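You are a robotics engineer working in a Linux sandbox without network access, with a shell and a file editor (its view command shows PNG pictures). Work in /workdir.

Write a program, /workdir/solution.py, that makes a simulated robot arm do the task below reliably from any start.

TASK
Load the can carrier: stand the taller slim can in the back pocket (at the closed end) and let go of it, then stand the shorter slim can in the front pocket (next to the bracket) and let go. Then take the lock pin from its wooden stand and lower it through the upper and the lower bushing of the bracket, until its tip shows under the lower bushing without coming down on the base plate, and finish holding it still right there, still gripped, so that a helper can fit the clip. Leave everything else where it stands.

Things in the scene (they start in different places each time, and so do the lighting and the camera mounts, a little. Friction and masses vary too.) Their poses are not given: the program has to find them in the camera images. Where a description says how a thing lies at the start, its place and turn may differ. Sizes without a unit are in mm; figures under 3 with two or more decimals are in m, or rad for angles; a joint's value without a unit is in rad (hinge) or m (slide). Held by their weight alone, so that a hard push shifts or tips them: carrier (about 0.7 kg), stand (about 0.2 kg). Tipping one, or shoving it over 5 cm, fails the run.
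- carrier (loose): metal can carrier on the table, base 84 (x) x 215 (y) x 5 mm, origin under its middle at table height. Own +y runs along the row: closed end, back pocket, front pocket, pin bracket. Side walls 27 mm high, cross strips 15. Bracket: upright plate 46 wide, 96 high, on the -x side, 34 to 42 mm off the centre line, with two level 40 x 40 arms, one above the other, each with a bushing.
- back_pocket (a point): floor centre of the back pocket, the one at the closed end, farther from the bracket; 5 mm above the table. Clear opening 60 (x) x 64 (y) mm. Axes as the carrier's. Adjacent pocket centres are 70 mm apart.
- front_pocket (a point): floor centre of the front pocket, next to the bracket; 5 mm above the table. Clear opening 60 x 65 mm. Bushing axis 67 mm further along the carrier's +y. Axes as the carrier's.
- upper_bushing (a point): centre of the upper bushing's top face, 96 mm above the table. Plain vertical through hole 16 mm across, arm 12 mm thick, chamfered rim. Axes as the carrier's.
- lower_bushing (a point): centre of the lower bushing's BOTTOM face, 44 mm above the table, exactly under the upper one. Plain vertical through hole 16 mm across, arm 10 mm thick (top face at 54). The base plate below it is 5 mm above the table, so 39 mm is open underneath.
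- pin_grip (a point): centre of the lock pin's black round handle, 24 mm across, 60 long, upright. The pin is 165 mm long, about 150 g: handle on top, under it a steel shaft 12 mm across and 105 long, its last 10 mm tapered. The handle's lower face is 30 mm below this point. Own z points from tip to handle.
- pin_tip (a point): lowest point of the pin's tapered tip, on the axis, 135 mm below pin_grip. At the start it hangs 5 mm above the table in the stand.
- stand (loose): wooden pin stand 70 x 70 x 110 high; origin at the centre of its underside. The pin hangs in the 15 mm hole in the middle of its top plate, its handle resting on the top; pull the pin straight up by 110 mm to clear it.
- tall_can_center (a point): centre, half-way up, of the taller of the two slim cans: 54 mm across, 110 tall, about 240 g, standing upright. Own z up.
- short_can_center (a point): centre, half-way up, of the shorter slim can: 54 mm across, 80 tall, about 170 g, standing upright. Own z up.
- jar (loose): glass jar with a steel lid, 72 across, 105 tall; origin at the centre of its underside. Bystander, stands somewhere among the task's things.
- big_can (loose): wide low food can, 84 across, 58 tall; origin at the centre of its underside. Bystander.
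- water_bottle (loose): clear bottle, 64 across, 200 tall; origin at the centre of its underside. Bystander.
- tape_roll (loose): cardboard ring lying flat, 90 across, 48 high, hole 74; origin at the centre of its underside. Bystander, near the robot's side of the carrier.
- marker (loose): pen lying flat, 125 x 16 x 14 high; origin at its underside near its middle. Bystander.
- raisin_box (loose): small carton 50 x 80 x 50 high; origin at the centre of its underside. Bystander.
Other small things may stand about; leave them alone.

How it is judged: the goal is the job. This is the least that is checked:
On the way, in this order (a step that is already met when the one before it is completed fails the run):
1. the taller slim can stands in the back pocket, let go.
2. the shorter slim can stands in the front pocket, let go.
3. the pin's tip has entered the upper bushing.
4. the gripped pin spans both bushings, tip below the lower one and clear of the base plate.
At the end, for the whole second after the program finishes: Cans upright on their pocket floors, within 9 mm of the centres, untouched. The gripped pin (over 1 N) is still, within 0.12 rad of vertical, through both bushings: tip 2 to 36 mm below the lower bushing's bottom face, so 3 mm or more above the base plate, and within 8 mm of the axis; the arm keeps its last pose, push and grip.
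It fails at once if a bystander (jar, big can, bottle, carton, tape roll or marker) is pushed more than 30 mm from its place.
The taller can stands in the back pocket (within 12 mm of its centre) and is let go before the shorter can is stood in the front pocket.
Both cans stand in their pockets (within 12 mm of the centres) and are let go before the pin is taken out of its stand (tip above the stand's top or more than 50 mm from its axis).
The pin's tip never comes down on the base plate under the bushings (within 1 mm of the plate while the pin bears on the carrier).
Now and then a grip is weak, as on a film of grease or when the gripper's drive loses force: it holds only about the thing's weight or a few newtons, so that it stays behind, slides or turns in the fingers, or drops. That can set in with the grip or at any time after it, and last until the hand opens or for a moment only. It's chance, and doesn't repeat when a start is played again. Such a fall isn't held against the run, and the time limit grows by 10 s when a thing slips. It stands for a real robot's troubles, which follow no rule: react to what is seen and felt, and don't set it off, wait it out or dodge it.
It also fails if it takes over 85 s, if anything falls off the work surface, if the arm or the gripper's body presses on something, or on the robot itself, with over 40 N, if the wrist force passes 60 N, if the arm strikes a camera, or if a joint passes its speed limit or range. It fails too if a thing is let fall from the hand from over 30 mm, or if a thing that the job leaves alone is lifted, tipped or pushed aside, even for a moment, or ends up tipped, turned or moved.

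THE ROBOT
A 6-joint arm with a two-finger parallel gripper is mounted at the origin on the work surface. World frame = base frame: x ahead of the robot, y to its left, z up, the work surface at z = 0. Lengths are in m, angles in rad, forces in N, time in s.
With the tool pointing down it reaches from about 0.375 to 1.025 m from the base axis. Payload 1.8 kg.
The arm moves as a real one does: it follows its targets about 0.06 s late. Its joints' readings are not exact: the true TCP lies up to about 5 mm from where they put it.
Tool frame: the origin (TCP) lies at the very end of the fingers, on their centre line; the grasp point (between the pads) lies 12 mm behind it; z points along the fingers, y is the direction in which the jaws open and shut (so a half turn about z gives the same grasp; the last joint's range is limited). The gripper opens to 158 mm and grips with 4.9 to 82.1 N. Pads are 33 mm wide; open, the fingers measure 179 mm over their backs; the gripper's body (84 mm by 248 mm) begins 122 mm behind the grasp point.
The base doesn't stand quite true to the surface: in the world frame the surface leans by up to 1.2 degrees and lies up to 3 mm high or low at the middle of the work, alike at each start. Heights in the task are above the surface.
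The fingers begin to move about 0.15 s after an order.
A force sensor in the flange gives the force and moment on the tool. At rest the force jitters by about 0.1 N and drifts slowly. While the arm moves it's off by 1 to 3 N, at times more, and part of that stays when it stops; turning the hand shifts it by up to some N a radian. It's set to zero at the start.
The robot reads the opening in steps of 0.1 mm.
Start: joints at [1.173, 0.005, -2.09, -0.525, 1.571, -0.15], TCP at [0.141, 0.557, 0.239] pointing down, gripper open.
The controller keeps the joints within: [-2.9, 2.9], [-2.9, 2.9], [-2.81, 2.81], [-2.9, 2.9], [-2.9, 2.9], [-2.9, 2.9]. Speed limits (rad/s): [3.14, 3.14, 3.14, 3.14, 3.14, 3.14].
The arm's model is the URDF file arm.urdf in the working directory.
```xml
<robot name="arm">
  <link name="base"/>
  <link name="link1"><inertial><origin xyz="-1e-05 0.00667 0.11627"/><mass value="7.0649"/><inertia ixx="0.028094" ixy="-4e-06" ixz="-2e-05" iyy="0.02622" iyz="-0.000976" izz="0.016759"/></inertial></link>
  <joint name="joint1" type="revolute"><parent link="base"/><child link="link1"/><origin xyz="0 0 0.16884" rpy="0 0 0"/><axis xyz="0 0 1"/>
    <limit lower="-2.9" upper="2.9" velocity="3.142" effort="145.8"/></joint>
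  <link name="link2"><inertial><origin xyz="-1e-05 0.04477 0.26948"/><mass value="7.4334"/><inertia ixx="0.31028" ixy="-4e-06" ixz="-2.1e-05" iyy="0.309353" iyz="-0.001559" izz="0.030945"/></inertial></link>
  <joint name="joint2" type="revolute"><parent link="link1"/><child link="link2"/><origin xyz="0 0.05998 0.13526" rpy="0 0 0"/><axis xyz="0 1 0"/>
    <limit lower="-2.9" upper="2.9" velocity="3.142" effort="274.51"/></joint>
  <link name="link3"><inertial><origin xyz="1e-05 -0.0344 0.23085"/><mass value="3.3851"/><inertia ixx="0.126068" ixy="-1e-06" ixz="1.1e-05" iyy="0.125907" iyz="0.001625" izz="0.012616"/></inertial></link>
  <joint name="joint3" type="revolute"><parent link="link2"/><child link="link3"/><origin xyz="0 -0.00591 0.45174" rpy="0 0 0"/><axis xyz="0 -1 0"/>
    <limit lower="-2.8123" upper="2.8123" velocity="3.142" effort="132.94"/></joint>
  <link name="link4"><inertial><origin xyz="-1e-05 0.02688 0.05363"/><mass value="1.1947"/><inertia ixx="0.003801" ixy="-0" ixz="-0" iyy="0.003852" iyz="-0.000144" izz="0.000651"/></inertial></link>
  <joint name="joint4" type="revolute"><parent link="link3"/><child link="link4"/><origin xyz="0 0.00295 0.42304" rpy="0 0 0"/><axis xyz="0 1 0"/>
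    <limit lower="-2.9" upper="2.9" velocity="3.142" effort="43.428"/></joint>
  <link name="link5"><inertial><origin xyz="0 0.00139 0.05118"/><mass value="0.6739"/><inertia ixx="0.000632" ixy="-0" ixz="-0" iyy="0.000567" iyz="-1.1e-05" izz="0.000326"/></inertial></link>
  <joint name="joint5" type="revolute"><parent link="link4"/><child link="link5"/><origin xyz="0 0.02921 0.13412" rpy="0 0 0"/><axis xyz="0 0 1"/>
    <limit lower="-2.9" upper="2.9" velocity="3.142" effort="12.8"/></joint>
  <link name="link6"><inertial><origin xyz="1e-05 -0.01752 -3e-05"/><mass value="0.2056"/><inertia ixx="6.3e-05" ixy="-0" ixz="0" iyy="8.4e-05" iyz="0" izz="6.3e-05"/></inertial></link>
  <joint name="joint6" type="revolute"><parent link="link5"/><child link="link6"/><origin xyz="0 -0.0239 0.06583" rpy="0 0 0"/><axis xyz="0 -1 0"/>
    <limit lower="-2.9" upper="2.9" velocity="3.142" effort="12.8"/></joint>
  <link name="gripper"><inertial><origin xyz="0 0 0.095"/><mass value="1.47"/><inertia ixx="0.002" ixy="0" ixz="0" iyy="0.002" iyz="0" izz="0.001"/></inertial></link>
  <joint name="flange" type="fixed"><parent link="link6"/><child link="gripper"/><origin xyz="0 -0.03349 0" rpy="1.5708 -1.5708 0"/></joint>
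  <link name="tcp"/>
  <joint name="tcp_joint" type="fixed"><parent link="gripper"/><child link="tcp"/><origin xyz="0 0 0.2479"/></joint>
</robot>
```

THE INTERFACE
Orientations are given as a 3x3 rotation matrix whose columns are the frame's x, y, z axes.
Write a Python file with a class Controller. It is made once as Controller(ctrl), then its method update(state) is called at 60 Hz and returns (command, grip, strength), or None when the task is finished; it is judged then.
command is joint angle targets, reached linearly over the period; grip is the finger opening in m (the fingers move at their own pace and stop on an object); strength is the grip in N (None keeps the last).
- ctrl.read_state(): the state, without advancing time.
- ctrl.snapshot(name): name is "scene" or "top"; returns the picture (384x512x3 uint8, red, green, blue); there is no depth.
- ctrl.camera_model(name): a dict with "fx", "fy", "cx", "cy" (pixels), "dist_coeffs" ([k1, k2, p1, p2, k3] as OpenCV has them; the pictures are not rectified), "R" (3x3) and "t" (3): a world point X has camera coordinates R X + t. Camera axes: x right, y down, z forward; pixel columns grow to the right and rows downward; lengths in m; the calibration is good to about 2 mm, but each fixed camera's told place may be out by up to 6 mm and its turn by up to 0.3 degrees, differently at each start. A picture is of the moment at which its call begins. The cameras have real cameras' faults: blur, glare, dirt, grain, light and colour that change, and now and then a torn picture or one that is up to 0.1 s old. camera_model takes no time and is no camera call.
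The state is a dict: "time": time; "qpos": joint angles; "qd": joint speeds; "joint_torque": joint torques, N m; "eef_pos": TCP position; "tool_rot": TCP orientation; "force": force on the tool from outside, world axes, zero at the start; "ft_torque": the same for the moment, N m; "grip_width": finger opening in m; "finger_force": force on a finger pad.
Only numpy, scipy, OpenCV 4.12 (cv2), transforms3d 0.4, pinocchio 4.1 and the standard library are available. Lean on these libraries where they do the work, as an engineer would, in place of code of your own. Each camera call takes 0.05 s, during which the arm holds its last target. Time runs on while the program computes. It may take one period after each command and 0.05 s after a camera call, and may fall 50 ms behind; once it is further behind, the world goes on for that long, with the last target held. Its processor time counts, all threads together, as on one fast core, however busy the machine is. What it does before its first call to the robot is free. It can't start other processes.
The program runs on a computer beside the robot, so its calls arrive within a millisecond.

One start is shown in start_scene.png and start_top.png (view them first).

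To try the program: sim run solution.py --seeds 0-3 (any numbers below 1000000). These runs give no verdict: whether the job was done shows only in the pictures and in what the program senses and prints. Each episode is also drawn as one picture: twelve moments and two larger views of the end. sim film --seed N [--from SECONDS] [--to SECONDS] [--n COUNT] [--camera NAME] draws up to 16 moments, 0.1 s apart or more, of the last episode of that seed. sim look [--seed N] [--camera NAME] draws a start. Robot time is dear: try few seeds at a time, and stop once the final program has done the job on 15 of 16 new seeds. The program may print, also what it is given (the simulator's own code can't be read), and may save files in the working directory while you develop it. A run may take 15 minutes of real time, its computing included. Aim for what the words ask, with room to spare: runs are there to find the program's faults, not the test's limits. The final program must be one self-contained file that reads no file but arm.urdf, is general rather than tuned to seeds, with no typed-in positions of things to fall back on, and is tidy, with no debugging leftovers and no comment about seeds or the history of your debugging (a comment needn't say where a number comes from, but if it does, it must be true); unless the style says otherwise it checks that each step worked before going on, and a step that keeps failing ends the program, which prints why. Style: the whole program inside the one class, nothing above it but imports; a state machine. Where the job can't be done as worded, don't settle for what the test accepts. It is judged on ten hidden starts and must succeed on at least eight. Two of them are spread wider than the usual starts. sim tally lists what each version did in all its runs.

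View /workdir/start_scene.png

View /workdir/start_top.png

```bash
cd /workdir; ls -la; cat arm.urdf | head -50; sim --help; nproc; python -V; pip list 2>/dev/null
```

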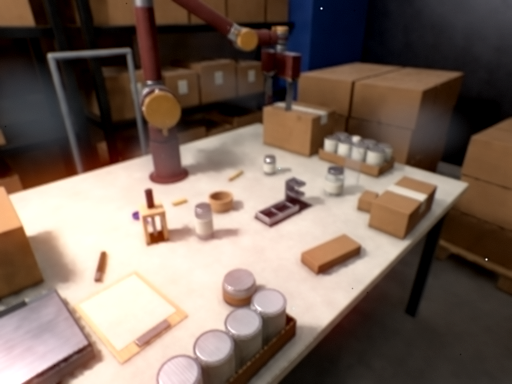

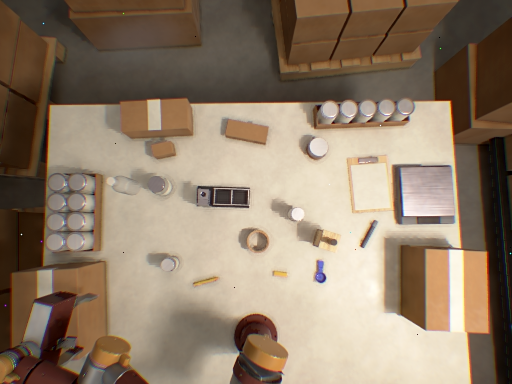

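```text
total 464
drwxr-xr-x  3 agent agent   4096 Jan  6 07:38 .
drwxr-xr-x 23 root  root    4096 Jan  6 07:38 ..
-rw-r--r--  1 agent agent   3046 Jan  1  1970 arm.urdf
drwxr-xr-x  2 agent agent   4096 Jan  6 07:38 pics
-rw-r--r--  1 agent agent 237496 Jan  1  1970 start_scene.png
-rw-r--r--  1 agent agent 218398 Jan  1  1970 start_top.png
<robot name="arm">
  <link name="base"/>
  <link name="link1"><inertial><origin xyz="-1e-05 0.00667 0.11627"/><mass value="7.0649"/><inertia ixx="0.028094" ixy="-4e-06" ixz="-2e-05" iyy="0.02622" iyz="-0.000976" izz="0.016759"/></inertial></link>
  <joint name="joint1" type="revolute"><parent link="base"/><child link="link1"/><origin xyz="0 0 0.16884" rpy="0 0 0"/><axis xyz="0 0 1"/>
    <limit lower="-2.9" upper="2.9" velocity="3.142" effort="145.8"/></joint>
  <link name="link2"><inertial><origin xyz="-1e-05 0.04477 0.26948"/><mass value="7.4334"/><inertia ixx="0.31028" ixy="-4e-06" ixz="-2.1e-05" iyy="0.309353" iyz="-0.001559" izz="0.030945"/></inertial></link>
  <joint name="joint2" type="revolute"><parent link="link1"/><child link="link2"/><origin xyz="0 0.05998 0.13526" rpy="0 0 0"/><axis xyz="0 1 0"/>
    <limit lower="-2.9" upper="2.9" velocity="3.142" effort="274.51"/></joint>
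  <link name="link3"><inertial><origin xyz="1e-05 -0.0344 0.23085"/><mass value="3.3851"/><inertia ixx="0.126068" ixy="-1e-06" ixz="1.1e-05" iyy="0.125907" iyz="0.001625" izz="0.012616"/></inertial></link>
  <joint name="joint3" type="revolute"><parent link="link2"/><child link="link3"/><origin xyz="0 -0.00591 0.45174" rpy="0 0 0"/><axis xyz="0 -1 0"/>
    <limit lower="-2.8123" upper="2.8123" velocity="3.142" effort="132.94"/></joint>
  <link name="link4"><inertial><origin xyz="-1e-05 0.02688 0.05363"/><mass value="1.1947"/><inertia ixx="0.003801" ixy="-0" ixz="-0" iyy="0.003852" iyz="-0.000144" izz="0.000651"/></inertial></link>
  <joint name="joint4" type="revolute"><parent link="link3"/><child link="link4"/><origin xyz="0 0.00295 0.42304" rpy="0 0 0"/><axis xyz="0 1 0"/>
    <limit lower="-2.9" upper="2.9" velocity="3.142" effort="43.428"/></joint>
  <link name="link5"><inertial><origin xyz="0 0.00139 0.05118"/><mass value="0.6739"/><inertia ixx="0.000632" ixy="-0" ixz="-0" iyy="0.000567" iyz="-1.1e-05" izz="0.000326"/></inertial></link>
  <joint name="joint5" type="revolute"><parent link="link4"/><child link="link5"/><origin xyz="0 0.02921 0.13412" rpy="0 0 0"/><axis xyz="0 0 1"/>
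    <limit lower="-2.9" upper="2.9" velocity="3.142" effort="12.8"/></joint>
  <link name="link6"><inertial><origin xyz="1e-05 -0.01752 -3e-05"/><mass value="0.2056"/><inertia ixx="6.3e-05" ixy="-0" ixz="0" iyy="8.4e-05" iyz="0" izz="6.3e-05"/></inertial></link>
  <joint name="joint6" type="revolute"><parent link="link5"/><child link="link6"/><origin xyz="0 -0.0239 0.06583" rpy="0 0 0"/><axis xyz="0 -1 0"/>
    <limit lower="-2.9" upper="2.9" velocity="3.142" effort="12.8"/></joint>
  <link name="gripper"><inertial><origin xyz="0 0 0.095"/><mass value="1.47"/><inertia ixx="0.002" ixy="0" ixz="0" iyy="0.002" iyz="0" izz="0.001"/></inertial></link>
  <joint name="flange" type="fixed"><parent link="link6"/><child link="gripper"/><origin xyz="0 -0.03349 0" rpy="1.5708 -1.5708 0"/></joint>
  <link name="tcp"/>
  <joint name="tcp_joint" type="fixed"><parent link="gripper"/><child link="tcp"/><origin xyz="0 0 0.2479"/></joint>
</robot>usage: sim [-h] {run,look,film,tally} ...

positional arguments:
  {run,look,film,tally}

options:
  -h, --help            show this help message and exit
4
Python 3.13.15
```

```bash
cd /workdir; ls pics; for c in run look film tally; do sim $c --help; done; python -c "
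import numpy,scipy,cv2,pinocchio;print(numpy.__version__,scipy.__version__,cv2.__version__,pinocchio.__version__)
import matplotlib"; python -c "import mujoco"; python -c "import PIL"; python -c "import torch"
```

```bash
cd /workdir; mkdir -p dev; python -c "
import cv2
a=cv2.imread('start_top.png')[120:300,100:380];cv2.imwrite('dev/a.png',cv2.resize(a,None,fx=5,fy=5,interpolation=cv2.INTER_CUBIC))
a=cv2.imread('start_scene.png')[130:310,110:390];cv2.imwrite('dev/b.png',cv2.resize(a,None,fx=5,fy=5,interpolation=cv2.INTER_CUBIC))"
```

View /workdir/dev/a.png

View /workdir/dev/b.png

```text
usage: sim run [-h] [--seeds SEEDS] [--film] program

positional arguments:
  program

options:
  -h, --help     show this help message and exit
  --seeds SEEDS
  --film
usage: sim look [-h] [--seed SEED] [--camera CAMERA]

options:
  -h, --help       show this help message and exit
  --seed SEED
  --camera CAMERA
usage: sim film [-h] [--seed SEED] [--from START] [--to STOP] [--n N]
                [--camera CAMERA]

options:
  -h, --help       show this help message and exit
  --seed SEED
  --from START
  --to STOP
  --n N
  --camera CAMERA
usage: sim tally [-h] [program]

positional arguments:
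  program

options:
  -h, --help  show this help message and exit
2.3.5 1.16.1 4.12.0 4.1.0
Traceback (most recent call last):
  File "<string>", line 3, in <module>
    import matplotlib
ModuleNotFoundError: No module named 'matplotlib'
Traceback (most recent call last):
  File "<string>", line 1, in <module>
    import torch
ModuleNotFoundError: No module named 'torch'
```

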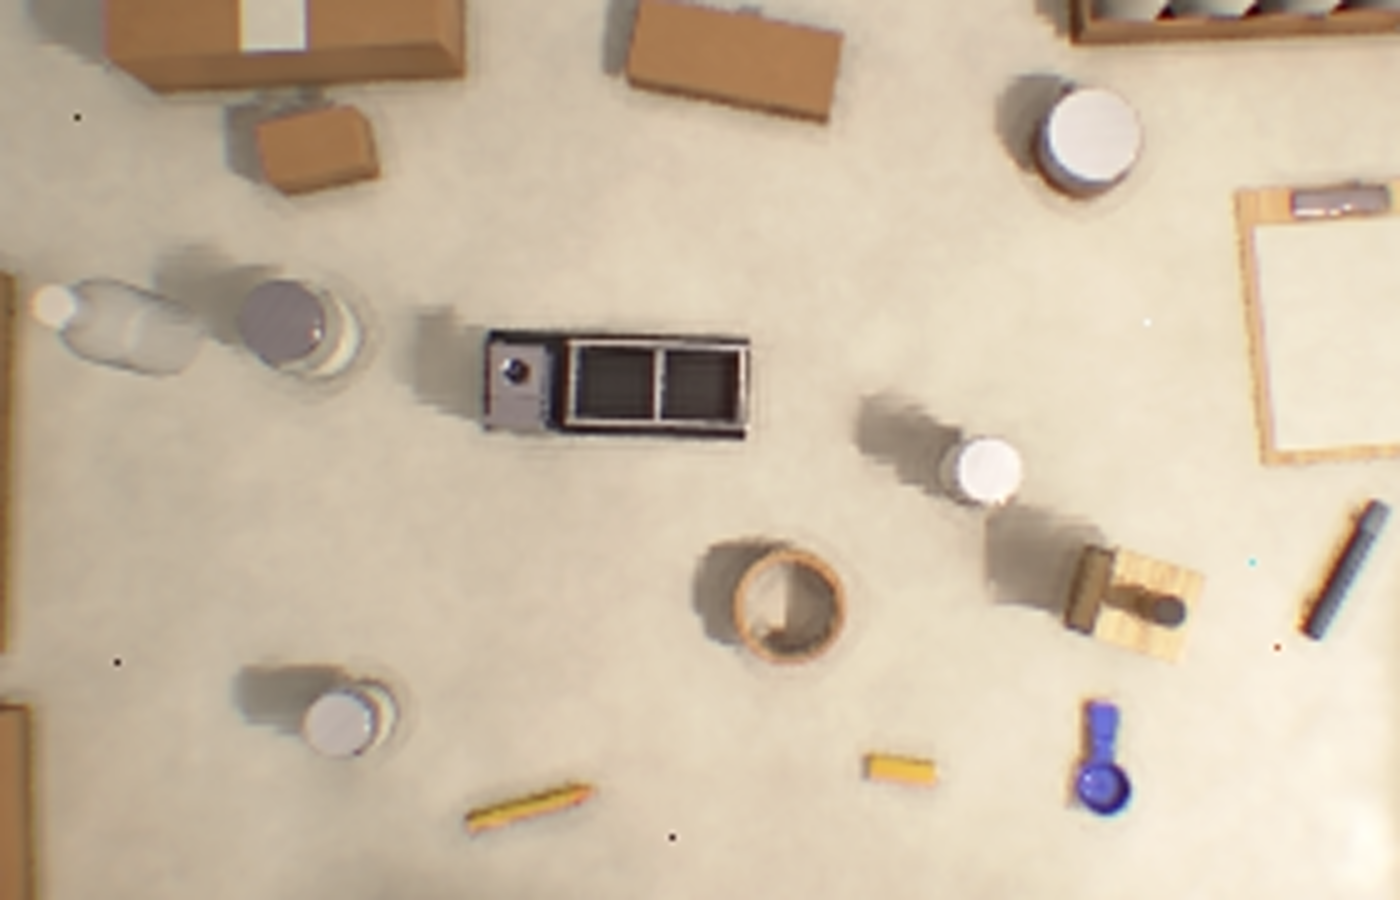

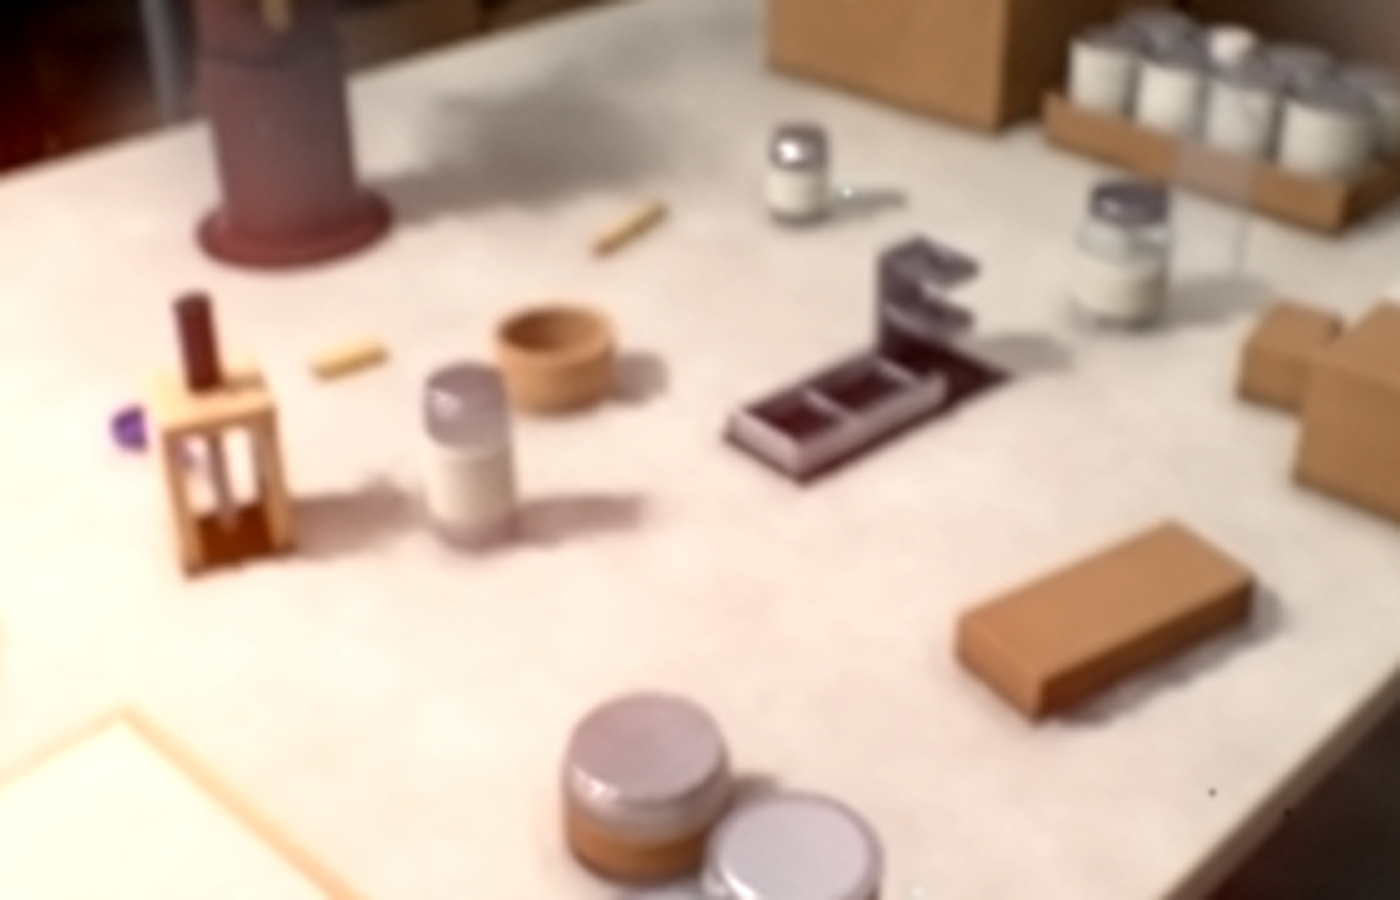

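```bash
cd /workdir; time sim look --seed 1; sim look --seed 2 --camera top; ls -la pics; python -c "import mujoco;print(mujoco.__version__)"; python -c "
import pkgutil;print([m.name for m in pkgutil.iter_modules() if 'site-packages' in str(m.module_finder)])"
```

```text
picture: /workdir/pics/look_1.png
picture: /workdir/pics/look_2.png
total 592
drwxr-xr-x 2 agent agent   4096 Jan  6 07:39 .
drwxr-xr-x 4 agent agent   4096 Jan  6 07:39 ..
-rw-r--r-- 1 agent agent 234860 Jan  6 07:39 look_1.png
-rw-r--r-- 1 agent agent 359836 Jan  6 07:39 look_2.png
3.10.0
['coal', 'eigenpy', 'hppfcl', 'pinocchio', 'OpenGL', 'PIL', 'absl', 'etils', 'fsspec', 'glfw', 'importlib_resources', 'mujoco', 'numpy', 'scipy', 'typing_extensions', 'zipp']

real	0m2.514s
user	0m0.041s
sys	0m0.000s
```

```bash
cd /workdir; mkdir -p dev/data; cat > dev/grab.py <<'E'
import numpy as np, pickle, os, glob
class Controller:
    def __init__(s, ctrl):
        s.c=ctrl
    def update(s, st):
        d={'st':st}
        for n in ('top','scene'):
            d[n+'_m']=s.c.camera_model(n); d[n]=[]
        for i in range(5):
            for n in ('top','scene'):
                d[n].append(s.c.snapshot(n))
        k=len(glob.glob('/workdir/dev/data/g*.pkl'))
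        import hashlib
        h=hashlib.md5(np.asarray(d['top_m']['t']).tobytes()).hexdigest()[:6]
        pickle.dump(d,open(f'/workdir/dev/data/g_{h}.pkl','wb'))
        print('HASH',h); 
        if k<1: print(d['top_m'],d['scene_m'],st)
        return None
E
time sim run dev/grab.py --seeds 0-11; ls dev/data pics
```

```text
seed 0: ran (1.8 s)
  peaks (forces smoothed over 0.04 s; joint_speed as a share of its limit): {'wrist_N': 2.5, 'joint_speed': 0.01}
  printed:
    HASH 6e6bc6
seed 1: ran (1.8 s)
  peaks (forces smoothed over 0.04 s; joint_speed as a share of its limit): {'wrist_N': 2.5, 'joint_speed': 0.01}
  printed:
    HASH 3a2414
seed 2: ran (1.8 s)
  peaks (forces smoothed over 0.04 s; joint_speed as a share of its limit): {'wrist_N': 2.5, 'joint_speed': 0.01}
  printed:
    HASH e78ef4
    {'fx': 305.84000000000003, 'fy': 305.84000000000003, 'cx': 257.65999999999997, 'cy': 196.94, 'dist_coeffs': array([0., 0., 0., 0., 0.]), 'R': array([[ 0.0148701 , -0.99889354,  0.04461587],
           [-0.99458052, -0.01936841, -0.10214917],
           [ 0.10290028, -0.04285511, -0.99376807]]), 't': array([-0.03141084,  0.56557744,  1.2199557 ])} {'fx': 340.928, 'fy': 340.928, 'cx': 255.5, 'cy': 191.5, 'dist_coeffs': array([-0.05,  0.06,  0.  ,  0.  ,  0.  ]), 'R': array([[ 0.69273582,  0.72001028, -0.0412587 ],
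           [ 0.32810361, -0.36558743, -0.87103034],
           [-0.64223446,  0.58985679, -0.48949348]]), 't': array([-0.36721371, -0.10803466,  1.49148462])} {'time': 0.0, 'qpos': array([ 1.17270565,  0.00997244, -2.09952091, -0.51908296,  1.57091201,
           -0.15048535]), 'qd': array([-0.00508947,  0.01593173, -0.02873155,  0.02447628, -0.00440344,
           -0.00131627]), 'joint_torque': array([-2.62508438e-01, -2.39481725e+01,  2.41496559e+01, -5.33019007e+00,
           -1.11261140e-02, -1.10598145e-02]), 'eef_pos': array([0.13817302, 0.55108636, 0.22963756]), 'tool_rot': array([[ 0.24500943,  0.96949004, -0.00770972],
           [ 0.9693271 , -0.24511167, -0.01803428],
           [-0.0193738 , -0.00305467, -0.99980764]]), 'force': array([0., 0., 0.]), 'ft_torque': array([-9.10976189e-05,  8.62118283e-04,  6.50117752e-04]), 'finger_force': 0.0, 'grip_width': 0.15785000000000002}
seed 3: ran (1.8 s)
  peaks (forces smoothed over 0.04 s; joint_speed as a share of its limit): {'wrist_N': 2.5, 'joint_speed': 0.01}
  printed:
    HASH efa57a
seed 4: ran (1.8 s)
  peaks (forces smoothed over 0.04 s; joint_speed as a share of its limit): {'wrist_N': 2.5, 'joint_speed': 0.01}
  printed:
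    HASH 17e866
seed 5: ran (1.8 s)
  peaks (forces smoothed over 0.04 s; joint_speed as a share of its limit): {'wrist_N': 2.5, 'joint_speed': 0.01}
  printed:
    HASH d66ae9
seed 6: ran (1.8 s)
  peaks (forces smoothed over 0.04 s; joint_speed as a share of its limit): {'wrist_N': 2.5, 'joint_speed': 0.01}
  printed:
    HASH 195d39
seed 7: ran (1.8 s)
  peaks (forces smoothed over 0.04 s; joint_speed as a share of its limit): {'wrist_N': 2.5, 'joint_speed': 0.01}
  printed:
    HASH ee6620
seed 8: ran (1.8 s)
  peaks (forces smoothed over 0.04 s; joint_speed as a share of its limit): {'wrist_N': 2.5, 'joint_speed': 0.01}
  printed:
    HASH 5eab10
seed 9: ran (1.8 s)
  peaks (forces smoothed over 0.04 s; joint_speed as a share of its limit): {'wrist_N': 2.5, 'joint_speed': 0.01}
  printed:
    HASH 62ef9b
seed 10: ran (1.8 s)
  peaks (forces smoothed over 0.04 s; joint_speed as a share of its limit): {'wrist_N': 2.5, 'joint_speed': 0.01}
  printed:
    HASH de2fc3
seed 11: ran (1.8 s)
  peaks (forces smoothed over 0.04 s; joint_speed as a share of its limit): {'wrist_N': 2.5, 'joint_speed': 0.01}
  printed:
    HASH af300a
12 run
dev/data:
g_17e866.pkl
g_195d39.pkl
g_3a2414.pkl
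g_5eab10.pkl
g_62ef9b.pkl
g_6e6bc6.pkl
g_af300a.pkl
g_d66ae9.pkl
g_de2fc3.pkl
g_e78ef4.pkl
g_ee6620.pkl
g_efa57a.pkl

pics:
look_1.png
look_2.png

real	0m24.348s
user	0m0.035s
sys	0m0.004s
```

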